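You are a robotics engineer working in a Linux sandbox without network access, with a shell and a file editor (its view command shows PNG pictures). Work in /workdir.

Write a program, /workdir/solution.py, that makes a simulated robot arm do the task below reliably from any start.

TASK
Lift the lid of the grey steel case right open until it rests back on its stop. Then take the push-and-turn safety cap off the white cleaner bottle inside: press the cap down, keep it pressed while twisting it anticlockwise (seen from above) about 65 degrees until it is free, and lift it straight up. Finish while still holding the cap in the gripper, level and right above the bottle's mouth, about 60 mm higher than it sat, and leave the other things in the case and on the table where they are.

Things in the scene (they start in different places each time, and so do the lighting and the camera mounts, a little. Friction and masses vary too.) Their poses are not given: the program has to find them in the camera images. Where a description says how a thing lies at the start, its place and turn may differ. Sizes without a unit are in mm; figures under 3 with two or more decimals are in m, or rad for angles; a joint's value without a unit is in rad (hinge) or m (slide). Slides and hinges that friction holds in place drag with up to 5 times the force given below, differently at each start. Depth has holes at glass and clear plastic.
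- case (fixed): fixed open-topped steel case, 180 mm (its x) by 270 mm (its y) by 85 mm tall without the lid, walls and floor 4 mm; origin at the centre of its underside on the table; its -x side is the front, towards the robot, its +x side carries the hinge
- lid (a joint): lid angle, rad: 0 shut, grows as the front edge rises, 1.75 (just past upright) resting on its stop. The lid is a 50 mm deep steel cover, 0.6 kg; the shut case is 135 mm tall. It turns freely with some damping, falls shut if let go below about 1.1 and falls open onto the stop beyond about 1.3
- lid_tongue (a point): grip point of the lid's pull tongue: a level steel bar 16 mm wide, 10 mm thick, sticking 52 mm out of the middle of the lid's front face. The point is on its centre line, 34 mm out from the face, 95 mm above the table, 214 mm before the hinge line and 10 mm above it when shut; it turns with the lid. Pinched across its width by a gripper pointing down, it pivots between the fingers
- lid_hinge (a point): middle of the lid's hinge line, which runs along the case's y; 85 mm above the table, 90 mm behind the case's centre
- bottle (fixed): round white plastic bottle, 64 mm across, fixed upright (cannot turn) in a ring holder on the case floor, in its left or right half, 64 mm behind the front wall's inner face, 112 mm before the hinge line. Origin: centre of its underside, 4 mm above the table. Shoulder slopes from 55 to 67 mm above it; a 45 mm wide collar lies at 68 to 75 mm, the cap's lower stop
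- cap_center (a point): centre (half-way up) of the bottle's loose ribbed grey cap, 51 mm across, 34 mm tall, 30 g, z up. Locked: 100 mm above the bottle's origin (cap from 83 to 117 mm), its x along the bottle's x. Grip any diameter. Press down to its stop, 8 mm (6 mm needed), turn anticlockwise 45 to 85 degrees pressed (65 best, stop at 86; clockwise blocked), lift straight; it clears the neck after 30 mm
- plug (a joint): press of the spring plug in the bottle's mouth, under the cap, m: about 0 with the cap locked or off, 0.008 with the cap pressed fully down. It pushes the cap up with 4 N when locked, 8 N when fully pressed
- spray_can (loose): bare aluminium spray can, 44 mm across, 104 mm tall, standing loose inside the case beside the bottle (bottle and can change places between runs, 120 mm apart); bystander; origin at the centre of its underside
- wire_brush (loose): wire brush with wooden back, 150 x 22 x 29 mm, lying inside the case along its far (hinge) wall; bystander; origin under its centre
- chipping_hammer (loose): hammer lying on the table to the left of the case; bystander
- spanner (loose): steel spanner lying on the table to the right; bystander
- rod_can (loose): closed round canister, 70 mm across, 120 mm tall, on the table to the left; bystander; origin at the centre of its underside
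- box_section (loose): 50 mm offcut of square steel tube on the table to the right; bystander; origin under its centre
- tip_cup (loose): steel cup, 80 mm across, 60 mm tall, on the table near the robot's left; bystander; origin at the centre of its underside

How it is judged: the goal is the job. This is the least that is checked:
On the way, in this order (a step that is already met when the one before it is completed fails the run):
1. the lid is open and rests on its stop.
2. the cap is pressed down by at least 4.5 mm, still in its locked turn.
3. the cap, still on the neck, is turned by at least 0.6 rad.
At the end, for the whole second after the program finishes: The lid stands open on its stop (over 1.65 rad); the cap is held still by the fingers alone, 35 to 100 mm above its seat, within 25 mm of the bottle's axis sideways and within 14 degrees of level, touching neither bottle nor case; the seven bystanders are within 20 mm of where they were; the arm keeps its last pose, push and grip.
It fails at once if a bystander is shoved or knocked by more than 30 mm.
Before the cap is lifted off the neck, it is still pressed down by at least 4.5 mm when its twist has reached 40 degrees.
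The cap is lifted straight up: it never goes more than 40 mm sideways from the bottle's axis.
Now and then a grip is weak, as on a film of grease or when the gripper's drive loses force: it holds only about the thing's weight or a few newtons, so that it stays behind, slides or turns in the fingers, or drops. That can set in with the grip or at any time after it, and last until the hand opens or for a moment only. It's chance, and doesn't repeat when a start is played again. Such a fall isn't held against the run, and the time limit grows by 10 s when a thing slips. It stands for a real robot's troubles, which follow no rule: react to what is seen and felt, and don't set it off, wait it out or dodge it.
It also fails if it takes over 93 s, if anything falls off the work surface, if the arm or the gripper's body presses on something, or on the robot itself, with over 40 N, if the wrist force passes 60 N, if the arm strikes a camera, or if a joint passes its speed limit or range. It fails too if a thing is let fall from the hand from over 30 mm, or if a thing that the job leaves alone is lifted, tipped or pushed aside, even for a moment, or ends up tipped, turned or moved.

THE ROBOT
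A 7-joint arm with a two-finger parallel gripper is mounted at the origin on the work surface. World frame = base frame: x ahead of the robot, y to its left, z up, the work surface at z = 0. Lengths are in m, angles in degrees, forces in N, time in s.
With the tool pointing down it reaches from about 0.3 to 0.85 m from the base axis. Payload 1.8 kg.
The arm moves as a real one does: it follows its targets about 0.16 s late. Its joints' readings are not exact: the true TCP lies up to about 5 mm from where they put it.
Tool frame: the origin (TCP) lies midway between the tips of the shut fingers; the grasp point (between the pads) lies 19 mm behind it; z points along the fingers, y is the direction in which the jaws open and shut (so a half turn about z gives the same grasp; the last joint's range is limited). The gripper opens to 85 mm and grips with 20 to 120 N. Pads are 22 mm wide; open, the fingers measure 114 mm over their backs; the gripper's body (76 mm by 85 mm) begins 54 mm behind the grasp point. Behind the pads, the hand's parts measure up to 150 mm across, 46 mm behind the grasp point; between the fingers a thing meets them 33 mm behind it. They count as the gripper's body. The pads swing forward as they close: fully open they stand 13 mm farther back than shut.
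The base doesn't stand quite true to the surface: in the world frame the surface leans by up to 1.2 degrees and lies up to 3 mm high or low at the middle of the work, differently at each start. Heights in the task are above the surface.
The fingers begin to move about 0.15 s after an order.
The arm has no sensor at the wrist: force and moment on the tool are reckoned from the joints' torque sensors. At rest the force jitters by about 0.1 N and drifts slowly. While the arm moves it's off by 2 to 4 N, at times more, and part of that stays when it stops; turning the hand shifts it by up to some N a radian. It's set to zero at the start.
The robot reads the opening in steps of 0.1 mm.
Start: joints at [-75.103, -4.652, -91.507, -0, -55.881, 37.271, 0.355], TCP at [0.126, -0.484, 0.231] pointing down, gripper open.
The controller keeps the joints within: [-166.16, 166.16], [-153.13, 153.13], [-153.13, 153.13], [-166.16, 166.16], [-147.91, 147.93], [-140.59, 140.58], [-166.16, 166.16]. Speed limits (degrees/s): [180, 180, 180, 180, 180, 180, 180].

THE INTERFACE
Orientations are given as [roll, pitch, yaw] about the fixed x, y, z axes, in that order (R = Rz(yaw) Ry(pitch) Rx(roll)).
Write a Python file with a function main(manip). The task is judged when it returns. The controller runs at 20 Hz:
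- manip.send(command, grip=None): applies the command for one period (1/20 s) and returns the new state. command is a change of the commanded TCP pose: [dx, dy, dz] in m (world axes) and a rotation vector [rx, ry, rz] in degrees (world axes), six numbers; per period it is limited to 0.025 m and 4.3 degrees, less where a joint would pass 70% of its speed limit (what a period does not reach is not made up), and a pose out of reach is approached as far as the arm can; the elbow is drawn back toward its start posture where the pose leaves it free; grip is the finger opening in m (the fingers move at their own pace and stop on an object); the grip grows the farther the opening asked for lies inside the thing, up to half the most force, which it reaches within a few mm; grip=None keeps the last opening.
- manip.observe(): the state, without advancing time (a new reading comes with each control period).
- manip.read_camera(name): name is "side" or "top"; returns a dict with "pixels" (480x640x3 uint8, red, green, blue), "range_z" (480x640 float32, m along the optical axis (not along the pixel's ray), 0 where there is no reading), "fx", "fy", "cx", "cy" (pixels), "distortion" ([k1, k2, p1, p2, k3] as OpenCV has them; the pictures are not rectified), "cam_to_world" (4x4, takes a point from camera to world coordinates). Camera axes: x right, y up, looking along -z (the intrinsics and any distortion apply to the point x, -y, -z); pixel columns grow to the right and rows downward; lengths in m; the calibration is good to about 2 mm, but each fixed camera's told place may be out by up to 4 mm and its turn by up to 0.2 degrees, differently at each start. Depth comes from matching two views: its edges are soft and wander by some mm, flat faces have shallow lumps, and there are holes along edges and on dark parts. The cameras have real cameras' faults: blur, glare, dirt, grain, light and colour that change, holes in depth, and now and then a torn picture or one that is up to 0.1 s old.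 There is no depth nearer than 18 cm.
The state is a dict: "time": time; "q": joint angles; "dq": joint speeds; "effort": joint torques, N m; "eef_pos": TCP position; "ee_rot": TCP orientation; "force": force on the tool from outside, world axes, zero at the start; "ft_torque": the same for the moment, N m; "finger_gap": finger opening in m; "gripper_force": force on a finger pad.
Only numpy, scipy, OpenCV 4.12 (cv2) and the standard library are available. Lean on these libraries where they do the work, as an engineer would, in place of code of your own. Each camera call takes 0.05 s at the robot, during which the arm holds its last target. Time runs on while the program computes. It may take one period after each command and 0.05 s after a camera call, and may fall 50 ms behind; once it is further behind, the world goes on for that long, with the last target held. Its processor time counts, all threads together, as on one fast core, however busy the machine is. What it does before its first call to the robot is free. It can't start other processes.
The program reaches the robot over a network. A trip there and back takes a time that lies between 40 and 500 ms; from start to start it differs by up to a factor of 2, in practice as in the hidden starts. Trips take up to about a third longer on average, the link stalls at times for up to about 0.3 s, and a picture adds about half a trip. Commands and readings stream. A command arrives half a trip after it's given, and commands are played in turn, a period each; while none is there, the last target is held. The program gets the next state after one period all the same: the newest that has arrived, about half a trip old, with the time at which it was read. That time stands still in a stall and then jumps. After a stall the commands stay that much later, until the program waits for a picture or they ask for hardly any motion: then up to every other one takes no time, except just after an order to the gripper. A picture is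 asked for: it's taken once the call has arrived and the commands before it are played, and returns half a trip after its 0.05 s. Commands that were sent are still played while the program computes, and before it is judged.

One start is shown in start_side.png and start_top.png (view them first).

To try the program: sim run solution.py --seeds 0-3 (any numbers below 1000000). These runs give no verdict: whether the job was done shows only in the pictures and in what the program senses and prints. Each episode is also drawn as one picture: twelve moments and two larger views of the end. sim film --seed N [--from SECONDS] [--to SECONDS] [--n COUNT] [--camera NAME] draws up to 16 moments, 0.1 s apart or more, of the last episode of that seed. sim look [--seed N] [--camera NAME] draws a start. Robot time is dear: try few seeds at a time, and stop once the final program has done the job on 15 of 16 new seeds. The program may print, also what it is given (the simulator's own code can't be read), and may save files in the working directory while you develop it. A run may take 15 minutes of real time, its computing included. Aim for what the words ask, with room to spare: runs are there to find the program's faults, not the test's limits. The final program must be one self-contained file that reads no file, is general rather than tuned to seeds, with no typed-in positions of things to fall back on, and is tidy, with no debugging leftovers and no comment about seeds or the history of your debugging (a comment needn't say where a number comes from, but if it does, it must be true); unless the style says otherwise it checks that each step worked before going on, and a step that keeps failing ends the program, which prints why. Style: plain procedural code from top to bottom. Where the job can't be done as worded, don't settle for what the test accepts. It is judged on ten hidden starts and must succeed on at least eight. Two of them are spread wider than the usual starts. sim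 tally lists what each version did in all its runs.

View /workdir/start_side.png

View /workdir/start_top.png

```bash
cd /workdir; ls -la; sim --help; sim run --help; nproc; python -V
```

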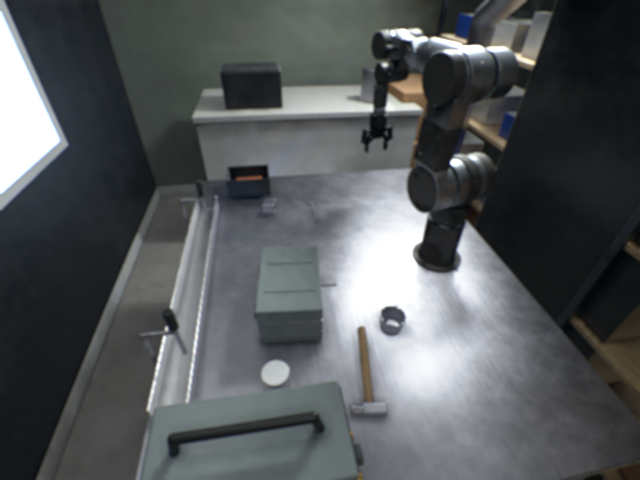

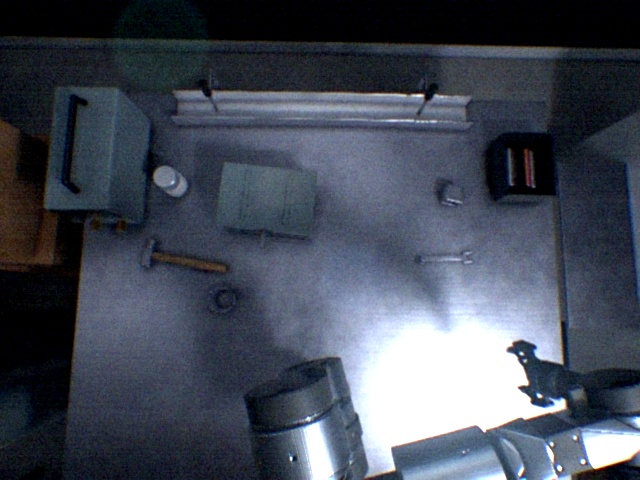

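```text
total 788
drwxr-xr-x  3 agent agent   4096 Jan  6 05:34 .
drwxr-xr-x 23 root  root    4096 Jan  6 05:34 ..
drwxr-xr-x  2 agent agent   4096 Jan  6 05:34 pics
-rw-r--r--  1 agent agent 352477 Jan  1  1970 start_side.png
-rw-r--r--  1 agent agent 437476 Jan  1  1970 start_top.png
usage: sim [-h] {run,look,film,tally} ...

positional arguments:
  {run,look,film,tally}

options:
  -h, --help            show this help message and exit
usage: sim run [-h] [--seeds SEEDS] [--film] program

positional arguments:
  program

options:
  -h, --help     show this help message and exit
  --seeds SEEDS
  --film
4
Python 3.13.15
```

```bash
cd /workdir; mkdir -p data; cat > probe.py <<'E'
import numpy as np, pickle, time
def main(manip):
    s=manip.observe(); print(s)
    out={}
    for n in ("top","side"):
        out[n]=[]
        for i in range(5):
            out[n].append(manip.read_camera(n))
        print(manip.observe()['time'])
    c=out['top'][0]
    for n in out: print({k:v for k,v in out[n][0].items() if k not in('pixels','range_z')})
    pickle.dump(out,open('data/p_%d.pkl'%int(abs(c['cam_to_world'][0][3])*1e6),'wb'))
E
sim run probe.py --seeds 0-2; ls data pics; sim look --help; sim film --help; python -c "import matplotlib; print('mpl')"; pip list 2>/dev/null
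```

```text
seed 0: ran (3.3 s)
  peaks (forces smoothed over 0.04 s; joint_speed as a share of its limit): {'wrist_N': 0.14, 'joint_speed': 0.0}
  printed:
    {'time': 0.0, 'q': array([-7.51040787e+01, -4.33521442e+00, -9.15158776e+01,  7.68897896e-02,
           -5.60011150e+01,  3.72708214e+01,  3.55954081e-01]), 'dq': array([-0.04446818, -0.03546286,  0.01038468,  0.02809684, -0.01988504,
            0.23250219,  0.00149357]), 'effort': array([-2.08256723e-01, -3.35474157e+01,  4.69146661e+01, -1.76698675e+00,
            2.29149268e+00, -7.12659025e-03,  2.04827087e-02]), 'eef_pos': array([ 0.1257118 , -0.48236868,  0.22824743]), 'ee_rot': array([-179.92601419,    0.45306504,  -75.45565499]), 'force': array([0., 0., 0.]), 'ft_torque': array([-0.00221537, -0.00143298, -0.00333227]), 'gripper_force': 0.0, 'finger_gap': 0.085375}
    0.95
    1.95
    {'fx': 391.81, 'fy': 391.29, 'cx': 319.48, 'cy': 238.18, 'distortion': array([-0.05131,  0.06301, -0.00028,  0.00131, -0.0217 ]), 'cam_to_world': array([[-0.00589968,  0.98877339, -0.14930634,  0.29013359],
           [-0.99994146, -0.00718761, -0.008088  , -0.01276746],
           [-0.00907035,  0.14924988,  0.98875791,  1.21878017],
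           [ 0.        ,  0.        ,  0.        ,  1.        ]])}
    {'fx': 334.8571428571429, 'fy': 334.8571428571429, 'cx': 323.5, 'cy': 248.64285714285714, 'distortion': array([-0.0303,  0.    ,  0.    ,  0.    ,  0.    ]), 'cam_to_world': array([[-0.98777406, -0.08868896,  0.12820559,  0.60946838],
           [ 0.15491051, -0.6505695 ,  0.7434797 ,  0.84653116],
           [ 0.0174682 ,  0.75425035,  0.65635453,  0.8399665 ],
           [ 0.        ,  0.        ,  0.        ,  1.        ]])}
seed 1: ran (2.82 s)
  peaks (forces smoothed over 0.04 s; joint_speed as a share of its limit): {'wrist_N': 0.82, 'joint_speed': 0.01}
  printed:
    {'time': 0.0, 'q': array([-7.51128949e+01, -4.34079876e+00, -9.21919825e+01,  7.16755018e-02,
           -5.59949456e+01,  3.72640274e+01,  3.55058584e-01]), 'dq': array([-0.11862989,  1.14575375, -1.77399029,  0.33599483, -0.60335641,
            0.42822963,  0.0522173 ]), 'effort': array([ 5.08187506e-01, -3.36372197e+01,  3.69423365e+01, -1.63430314e+00,
            2.14414004e+00,  5.75233977e-02,  2.01175292e-02]), 'eef_pos': array([ 0.12436331, -0.47774976,  0.22216305]), 'ee_rot': array([-179.9352432 ,    1.11057691,  -75.4639445 ]), 'force': array([0., 0., 0.]), 'ft_torque': array([ 0.00328831, -0.00752351,  0.00222591]), 'gripper_force': 0.0, 'finger_gap': 0.085375}
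    0.7083
    1.4667
    {'fx': 391.81, 'fy': 391.29, 'cx': 319.48, 'cy': 238.18, 'distortion': array([-0.05131,  0.06301, -0.00028,  0.00131, -0.0217 ]), 'cam_to_world': array([[-2.00454704e-02,  9.89691339e-01, -1.41807024e-01,
             2.95228078e-01],
           [-9.99798421e-01, -2.00043105e-02,  1.71597124e-03,
             1.19780678e-02],
           [-1.13846986e-03,  1.41812836e-01,  9.89892834e-01,
             1.24152854e+00],
           [ 0.00000000e+00,  0.00000000e+00,  0.00000000e+00,
             1.00000000e+00]])}
    {'fx': 334.8571428571429, 'fy': 334.8571428571429, 'cx': 323.5, 'cy': 248.64285714285714, 'distortion': array([-0.0303,  0.    ,  0.    ,  0.    ,  0.    ]), 'cam_to_world': array([[-9.82517828e-01, -1.21976540e-01,  1.40642956e-01,
             6.22609600e-01],
           [ 1.86165956e-01, -6.39766697e-01,  7.45681441e-01,
             8.71288323e-01],
           [-9.76962515e-04,  7.58828240e-01,  6.51290064e-01,
             8.38388484e-01],
           [ 0.00000000e+00,  0.00000000e+00,  0.00000000e+00,
             1.00000000e+00]])}
seed 2: ran (3.36 s)
  peaks (forces smoothed over 0.04 s; joint_speed as a share of its limit): {'wrist_N': 0.83, 'joint_speed': 0.01}
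  printed:
    {'time': 0.0, 'q': array([-7.50994441e+01, -4.34529635e+00, -9.21926006e+01,  7.74281493e-02,
           -5.59979405e+01,  3.72684367e+01,  3.55367867e-01]), 'dq': array([-3.20960035e-03,  1.17460878e+00, -1.79478722e+00,  2.11466284e-01,
           -6.22453485e-01,  4.49341039e-01,  4.59750314e-04]), 'effort': array([-3.73610521e-01, -3.31791403e+01,  3.69646619e+01, -1.79377059e+00,
            2.18241117e+00,  1.93949078e-02, -3.52659119e-03]), 'eef_pos': array([ 0.12450639, -0.47766581,  0.22219121]), 'ee_rot': array([-179.9295216 ,    1.11413701,  -75.45046632]), 'force': array([0., 0., 0.]), 'ft_torque': array([ 0.00082815,  0.00432052, -0.00235311]), 'gripper_force': 0.0, 'finger_gap': 0.085375}
    1.05
    2.0083
    {'fx': 391.81, 'fy': 391.29, 'cx': 319.48, 'cy': 238.18, 'distortion': array([-0.05131,  0.06301, -0.00028,  0.00131, -0.0217 ]), 'cam_to_world': array([[ 0.01471793,  0.98759387, -0.15633853,  0.27998831],
           [-0.99979538,  0.01670558,  0.01140733,  0.01130416],
           [ 0.01387754,  0.15613865,  0.98763765,  1.24088683],
           [ 0.        ,  0.        ,  0.        ,  1.        ]])}
    {'fx': 334.8571428571429, 'fy': 334.8571428571429, 'cx': 323.5, 'cy': 248.64285714285714, 'distortion': array([-0.0303,  0.    ,  0.    ,  0.    ,  0.    ]), 'cam_to_world': array([[-0.99000885, -0.09258537,  0.10635048,  0.60135923],
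           [ 0.14098484, -0.66278208,  0.73542042,  0.86100314],
           [ 0.00239802,  0.74306653,  0.66921326,  0.87539011],
           [ 0.        ,  0.        ,  0.        ,  1.        ]])}
3 run
data:
p_279988.pkl
p_290133.pkl
p_295228.pkl

pics:
usage: sim look [-h] [--seed SEED] [--camera CAMERA]

options:
  -h, --help       show this help message and exit
  --seed SEED
  --camera CAMERA
usage: sim film [-h] [--seed SEED] [--from START] [--to STOP] [--n N]
                [--camera CAMERA]

options:
  -h, --help       show this help message and exit
  --seed SEED
  --from START
  --to STOP
  --n N
  --camera CAMERA
Traceback (most recent call last):
  File "<string>", line 1, in <module>
    import matplotlib; print('mpl')
    ^^^^^^^^^^^^^^^^^
ModuleNotFoundError: No module named 'matplotlib'
```

```bash
cd /workdir; cat > viz.py <<'E'
import numpy as np, cv2, pickle, glob
def cloud(c, d=None):
    if d is None: d=c['range_z']
    v,u=np.mgrid[:480,:640]
    K=np.array([[c['fx'],0,c['cx']],[0,c['fy'],c['cy']],[0,0,1]])
    n=cv2.undistortPoints(np.stack([u,v],-1).reshape(-1,1,2).astype(np.float64),K,np.array(c['distortion'])).reshape(480,640,2)
    p=np.stack([n[...,0]*d,-n[...,1]*d,-d],-1)
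    T=c['cam_to_world']; P=p@T[:3,:3].T+T[:3,3]; P[d==0]=np.nan
    return P
def med(cs):
    D=np.stack([c['range_z'] for c in cs]); D=np.where(D>0,D,np.nan)
    import warnings; warnings.simplefilter('ignore')
    return np.nan_to_num(np.nanmedian(D,0))
def col(z,a,b):
    im=cv2.applyColorMap((np.clip((np.nan_to_num(z)-a)/(b-a),0,1)*255).astype(np.uint8),cv2.COLORMAP_TURBO); im[np.isnan(z)]=0; return im
def proj(c,p):
    T=c['cam_to_world']; q=(np.asarray(p,float).reshape(-1,3)-T[:3,3])@T[:3,:3]*[1,-1,-1]
    K=np.array([[c['fx'],0,c['cx']],[0,c['fy'],c['cy']],[0,0,1]])
    return cv2.projectPoints(q,np.zeros(3),np.zeros(3),K,np.array(c['distortion']))[0].reshape(-1,2)
if __name__=='__main__':
  rows=[]
  for f in sorted(glob.glob('data/p_*')):
    o=pickle.load(open(f,'rb')); r=[]
    for n in o:
        c=o[n][0]; P=cloud(c); P2=cloud(c,med(o[n]))
        u,v=proj(c,[.55,.1,.1])[0].astype(int); s=np.s_[v-75:v+75,u-100:u+100]
        im=np.mean([k['pixels'] for k in o[n]],0).astype(np.uint8)[...,::-1]
        r+= [im[s],col(P2[...,2],-.02,.16)[s]]
    rows.append(np.hstack(r))
  cv2.imwrite('pics/a.png',cv2.resize(np.vstack(rows),None,fx=2.4,fy=2.4,interpolation=cv2.INTER_NEAREST))
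  cv2.imwrite('pics/b.png',np.hstack([col(cloud(o[n][0])[...,2],-.03,.2) for n in o]))
E
python viz.py
```

View /workdir/pics/a.png

View /workdir/pics/b.png

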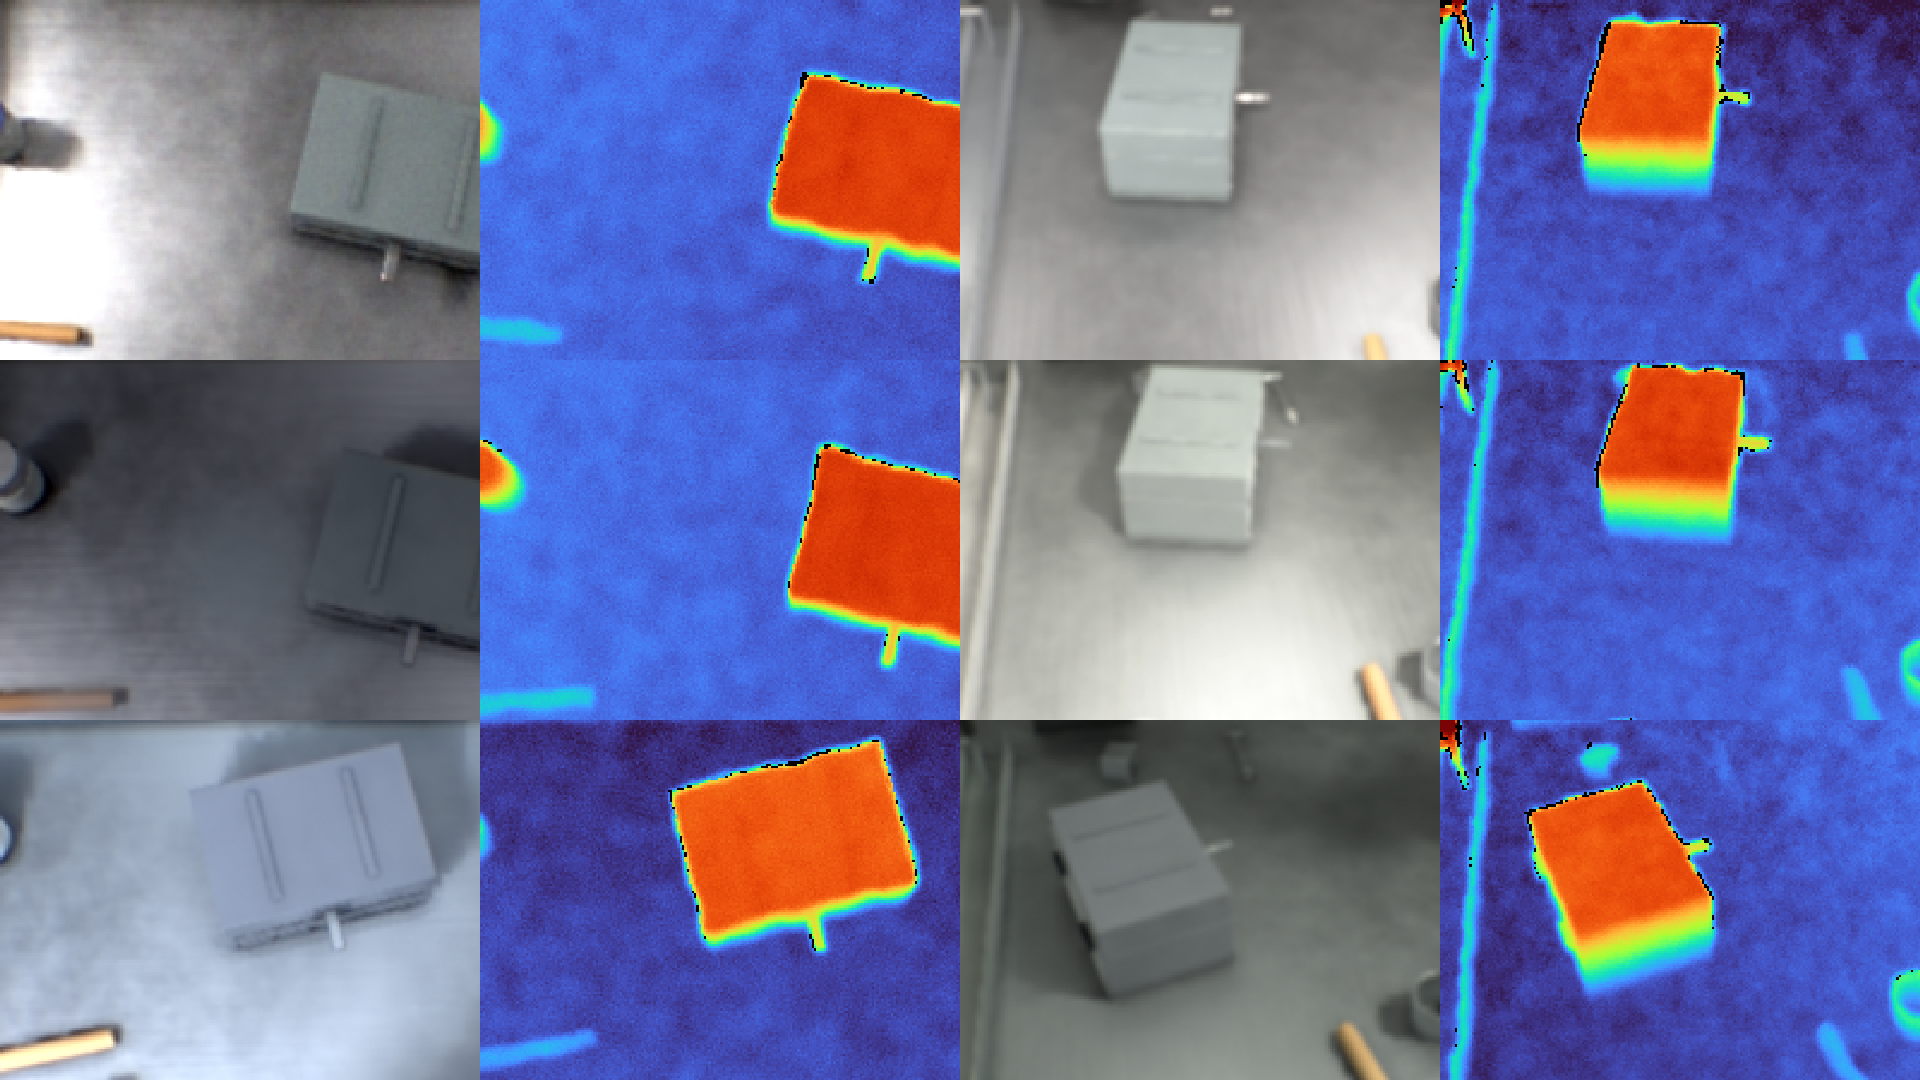

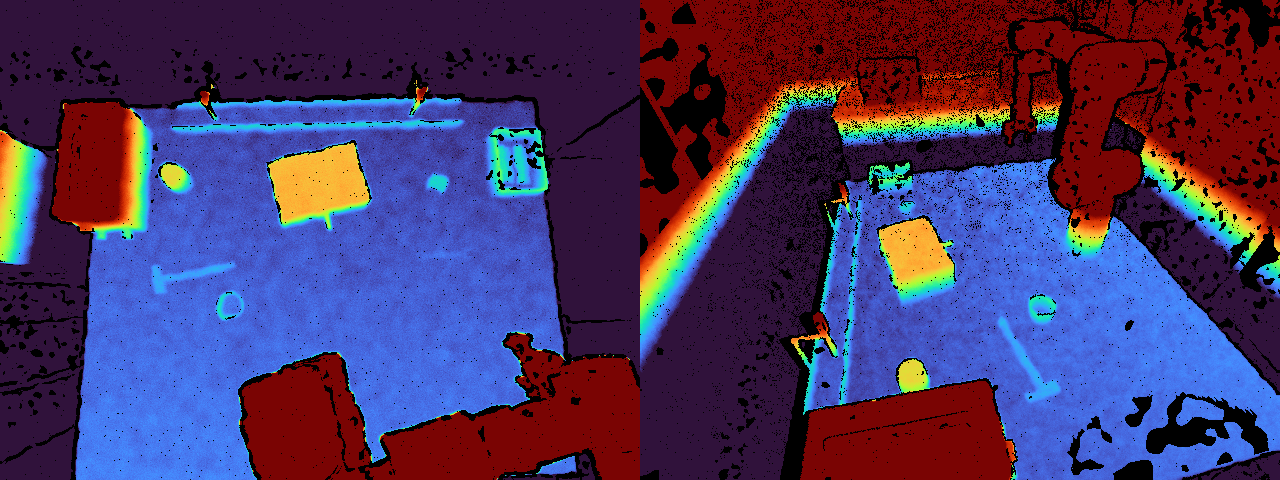

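```bash
cd /workdir; cat > per.py <<'E'
from viz import *
from scipy.optimize import least_squares
from scipy import ndimage
def plane(P):
    p=P[::3,::3].reshape(-1,3); p=p[np.isfinite(p[:,0])]
    p=p[(p[:,0]>.25)&(p[:,0]<.85)&(abs(p[:,1])<.45)&(abs(p[:,2])<.03)]
    A=np.c_[p[:,:2],np.ones(len(p))]; k=np.ones(len(p),bool)
    for t in (.015,.008,.005,.004):
        w=np.linalg.lstsq(A[k],p[k,2],rcond=None)[0]; k=abs(A@w-p[:,2])<t
    return w
rows=[]
for f in sorted(glob.glob('data/p_*')):
    o=pickle.load(open(f,'rb')); r=[]
    for n in o:
        c=o[n][0]; P=cloud(c,med(o[n])); w=plane(P)
        h=P[...,2]-P[...,:2]@w[:2]-w[2]
        m=(abs(h-.135)<.012)
        m=ndimage.binary_opening(ndimage.binary_closing(m),iterations=2)
        L,N=ndimage.label(m)
        for i in range(1,N+1):
            k=(L==i)&np.isfinite(h)
            if k.sum()<1000: continue
            (cx,cy),(a,b),an=cv2.minAreaRect(P[k][:,:2].astype(np.float32))
            if a>b: a,b,an=b,a,an-90
            an=(an+90)%180-90
            if abs(a-.18)>.03 or abs(b-.27)>.03: continue
            print(f,n,np.degrees(w[:2]).round(2),round(w@[.6,0,1],4),np.round([cx,cy,a,b,an],4),np.median(h[k]).round(4))
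            t=np.radians(an);R=np.array([[np.cos(t),-np.sin(t)],[np.sin(t),np.cos(t)]])
            q=(P[...,:2]-[cx,cy])@R; k=(abs(q[...,0])<.16)&(abs(q[...,1])<.16)&(h>.02)
            im=np.zeros((640,640,3),np.uint8); cc=col(h,0,.15)[k]
            cv2.rectangle(im,(320-270,320-180),(320+270,320+180),(255,255,255));cv2.rectangle(im,(320-16,320+180),(320+16,320+284),(255,255,255))
            for (x,y),C in zip(q[k],cc): cv2.circle(im,(int(320-y*2000),int(320-x*2000)),1,C.tolist(),-1)
            r.append(im)
    rows.append(np.vstack(r))
cv2.imwrite('pics/a.png',np.hstack(rows))
E
python per.py
```

View /workdir/pics/a.png

```text
data/p_279988.pkl top [0.32 0.76] -0.0006 [  0.5686  -0.1094   0.1815   0.2703 -11.1755] 0.135
data/p_279988.pkl side [0.37 0.86] -0.0061 [  0.5697  -0.1157   0.1824   0.2892 -10.8277] 0.1349
data/p_290133.pkl top [-0.06  0.69] 0.0008 [  0.538   -0.1302   0.1822   0.2698 -14.9047] 0.1349
data/p_290133.pkl side [-0.16  0.79] -0.003 [  0.5343  -0.1402   0.1835   0.2884 -12.9558] 0.1364
data/p_295228.pkl top [-1.02  0.16] -0.0098 [6.29200e-01 1.02000e-02 1.85700e-01 2.66600e-01 1.30136e+01] 0.1354
data/p_295228.pkl side [-1.08 -0.06] -0.0077 [ 6.30500e-01 -3.80000e-03  1.83700e-01  2.87800e-01  1.35489e+01] 0.1352
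```

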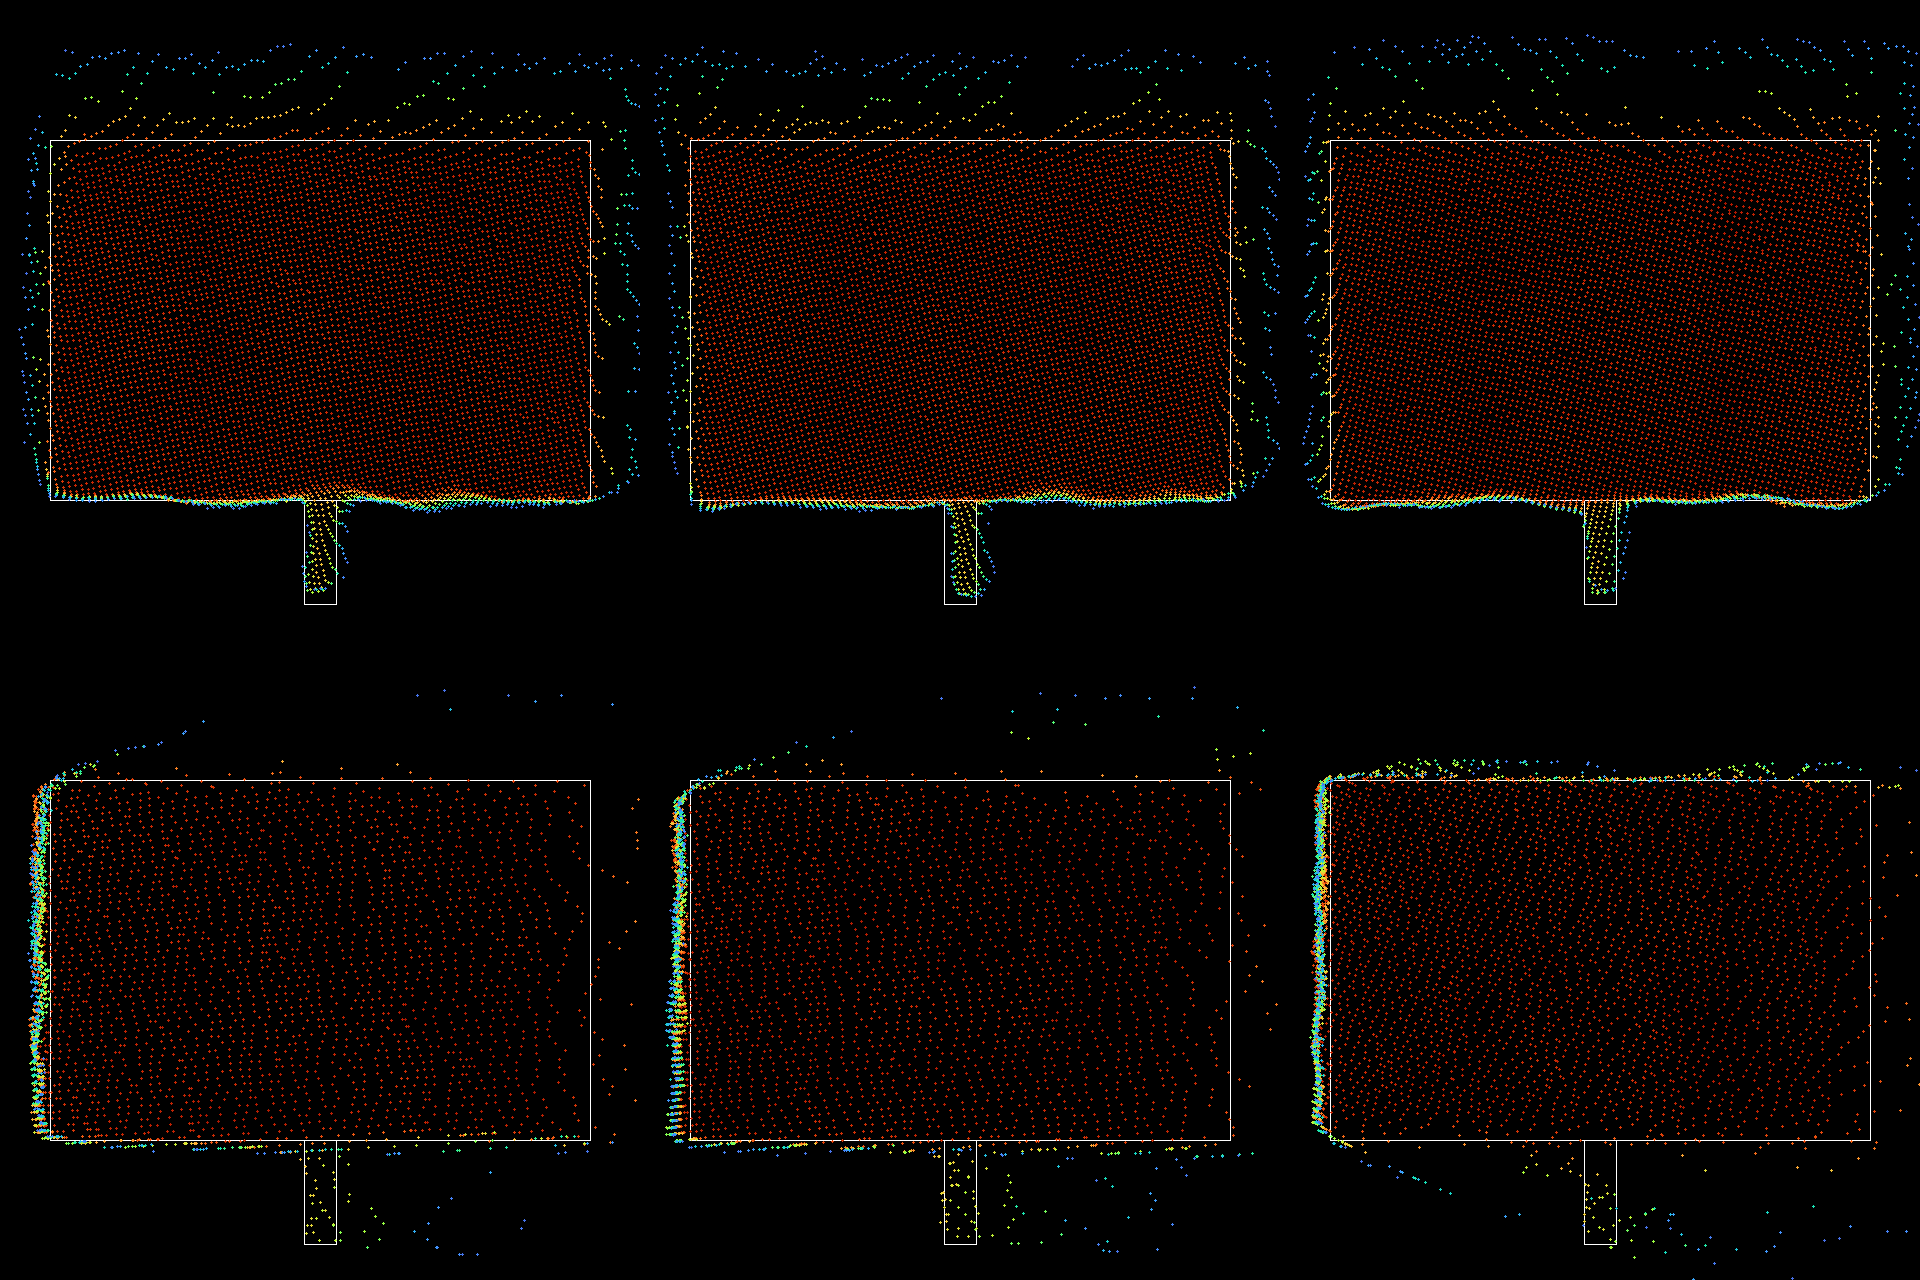

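```bash
cd /workdir; cat > base.py <<'E'
import warnings

import cv2
import numpy as np
from scipy import ndimage
from scipy.optimize import least_squares
from scipy.spatial.transform import Rotation

DT = 0.05
CASE_HALF = np.array([0.090, 0.135])
CASE_TOP = 0.135

def look(manip, name, frames=3):
    shots = [manip.read_camera(name) for _ in range(frames)]
    cam = shots[0]
    depth = np.array([s["range_z"] for s in shots])
    depth = np.sort(np.where(depth > 0, depth, np.nan), axis=0)
    count = np.isfinite(depth).sum(axis=0)
    middle = np.array([np.maximum(count - 1, 0) // 2, count // 2])
    depth = np.take_along_axis(depth, middle, axis=0).mean(axis=0)
    matrix = np.array([[cam["fx"], 0, cam["cx"]], [0, cam["fy"], cam["cy"]], [0, 0, 1]])
    x, y = cv2.initInverseRectificationMap(matrix, np.array(cam["distortion"], float), None, np.eye(3), depth.shape[::-1], cv2.CV_32FC1)
    pose = np.array(cam["cam_to_world"])
    points = np.dstack([x * depth, -y * depth, -depth]) @ pose[:3, :3].T + pose[:3, 3]
    return points, pose[:3, 3]

def fit_surface(points):
    p = points[::4, ::4].reshape(-1, 3)
    reach = np.hypot(p[:, 0], p[:, 1])
    p = p[(p[:, 0] > 0.2) & (reach < 0.85) & (abs(p[:, 1]) < 0.45) & (abs(p[:, 2]) < 0.03)]
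    terms = np.c_[p[:, :2], np.ones(len(p))]
    keep = np.ones(len(p), bool)
    for band in (0.015, 0.008, 0.005, 0.004):
        plane = np.linalg.lstsq(terms[keep], p[keep, 2], rcond=None)[0]
        keep = abs(terms @ plane - p[:, 2]) < band
    return plane

def surface_axes(plane, yaw):
    z = np.array([-plane[0], -plane[1], 1.0])
    z /= np.linalg.norm(z)
    y = np.cross(z, [np.cos(yaw), np.sin(yaw), 0])
    y /= np.linalg.norm(y)
    return np.column_stack([np.cross(y, z), y, z])

def turn2(a):
    return np.array([[np.cos(a), -np.sin(a)], [np.sin(a), np.cos(a)]])

def fit_case(points, eye):
    plane = fit_surface(points)
    axes = surface_axes(plane, 0)
    base = np.array([0, 0, plane[2]])
    p = (points - base) @ axes
    eye = (eye - base) @ axes
    mask = abs(p[..., 2] - CASE_TOP) < 0.008
    mask = ndimage.binary_opening(ndimage.binary_closing(mask), iterations=2)
    labels, _ = ndimage.label(mask)
    best = None
    for i in np.flatnonzero(np.bincount(labels.ravel()) > 800)[1:]:
        blob = labels == i
        centre, size, angle = cv2.minAreaRect(p[blob & np.isfinite(p[..., 2])][:, :2].astype(np.float32))
        if size[0] > size[1]:
            size, angle = size[::-1], angle - 90
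        misfit = abs(np.array(size) - 2 * CASE_HALF).max()
        if misfit < 0.03 and (best is None or misfit < best[0]):
            best = misfit, blob, [*centre, np.radians((angle + 90) % 180 - 90)]
    if best is None:
        return None
    _, blob, guess = best
    blob = ndimage.binary_fill_holes(blob)
    rim = p[blob & ~ndimage.binary_erosion(blob) & np.isfinite(p[..., 2])][:, :2]
    low = p[(p[..., 2] > 0.03) & (p[..., 2] < 0.12)][:, :2]
    local = (low - guess[:2]) @ turn2(guess[2])
    eye = (eye[:2] - guess[:2]) @ turn2(guess[2])
    wall = np.zeros(len(low), bool)
    for k in (0, 1):
        if abs(eye[k]) > CASE_HALF[k] + 0.1:
            wall |= (abs(local[:, k] - np.sign(eye[k]) * CASE_HALF[k]) < 0.015) & (abs(local[:, 1 - k]) < CASE_HALF[1 - k] - 0.015)
    wall &= abs(local[:, 1]) > 0.02
    wall = low[wall]
    def misfit(v):
        off = lambda q: (abs((q - v[:2]) @ turn2(v[2])) - CASE_HALF).max(axis=1)
        return np.r_[off(rim) - v[3], 0.5 * off(wall)]
    fit = least_squares(misfit, [*guess, 0], loss="soft_l1", f_scale=0.001)
    x, y, yaw, _ = fit.x
    return np.r_[base + axes @ [x, y, 0], yaw, plane[:2]]
E
cat > t.py <<'E'
from base import *
import pickle,glob,time
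class M:
    def __init__(s,o): s.o=o; s.i=0
    def read_camera(s,n): s.i+=1; return s.o[n][s.i%len(s.o[n])]
np.set_printoptions(precision=4,suppress=True,linewidth=200)
for f in sorted(glob.glob('data/p_*')):
    m=M(pickle.load(open(f,'rb')))
    for n in ('top','side'):
      for k in (1,1,3):
        t=time.time(); r=fit_case(*look(m,n,k)); print(n,k,r[:3],np.degrees(r[3:]),round(time.time()-t,2))
E
python t.py
```

```text
top 1 [ 0.5681 -0.1084 -0.0021] [-11.613    0.3524   0.8063] 0.12
top 1 [ 0.5685 -0.1085 -0.0022] [-11.3906   0.3618   0.7478] 0.11
top 3 [ 0.5682 -0.1081 -0.0023] [-11.4683   0.3461   0.8023] 0.13
side 1 [ 0.5705 -0.1077 -0.0075] [-10.4257   0.3753   0.793 ] 0.11
side 1 [ 0.571  -0.1083 -0.0081] [-10.6962   0.3655   0.8696] 0.11
side 3 [ 0.5712 -0.1085 -0.0079] [-11.0679   0.34     0.8623] 0.12
top 1 [ 0.5372 -0.1281 -0.0007] [-14.0101  -0.0486   0.6933] 0.1
top 1 [ 0.5368 -0.1284 -0.0008] [-14.0061  -0.0081   0.67  ] 0.1
top 3 [ 0.5361 -0.1293 -0.0008] [-14.0233  -0.0213   0.7094] 0.13
side 1 [ 0.5331 -0.1325 -0.0041] [-13.8643  -0.1147   0.7365] 0.1
side 1 [ 0.5317 -0.132  -0.0043] [-13.687   -0.14     0.7492] 0.11
side 3 [ 0.5329 -0.1324 -0.0046] [-13.408   -0.173    0.7817] 0.12
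top 1 [ 0.6258  0.0116 -0.0102] [13.3638 -0.9981  0.1584] 0.09
top 1 [ 0.626   0.0121 -0.0102] [13.6259 -1.0454  0.1668] 0.1
top 3 [ 0.6261  0.0115 -0.0101] [13.0453 -0.9774  0.1744] 0.12
side 1 [ 0.6301  0.002  -0.0083] [13.0318 -1.1287 -0.0785] 0.1
side 1 [ 0.6285  0.0017 -0.0083] [12.9616 -1.0985 -0.024 ] 0.09
side 3 [ 0.6291  0.0021 -0.0085] [12.9468 -1.0939 -0.0161] 0.11
```

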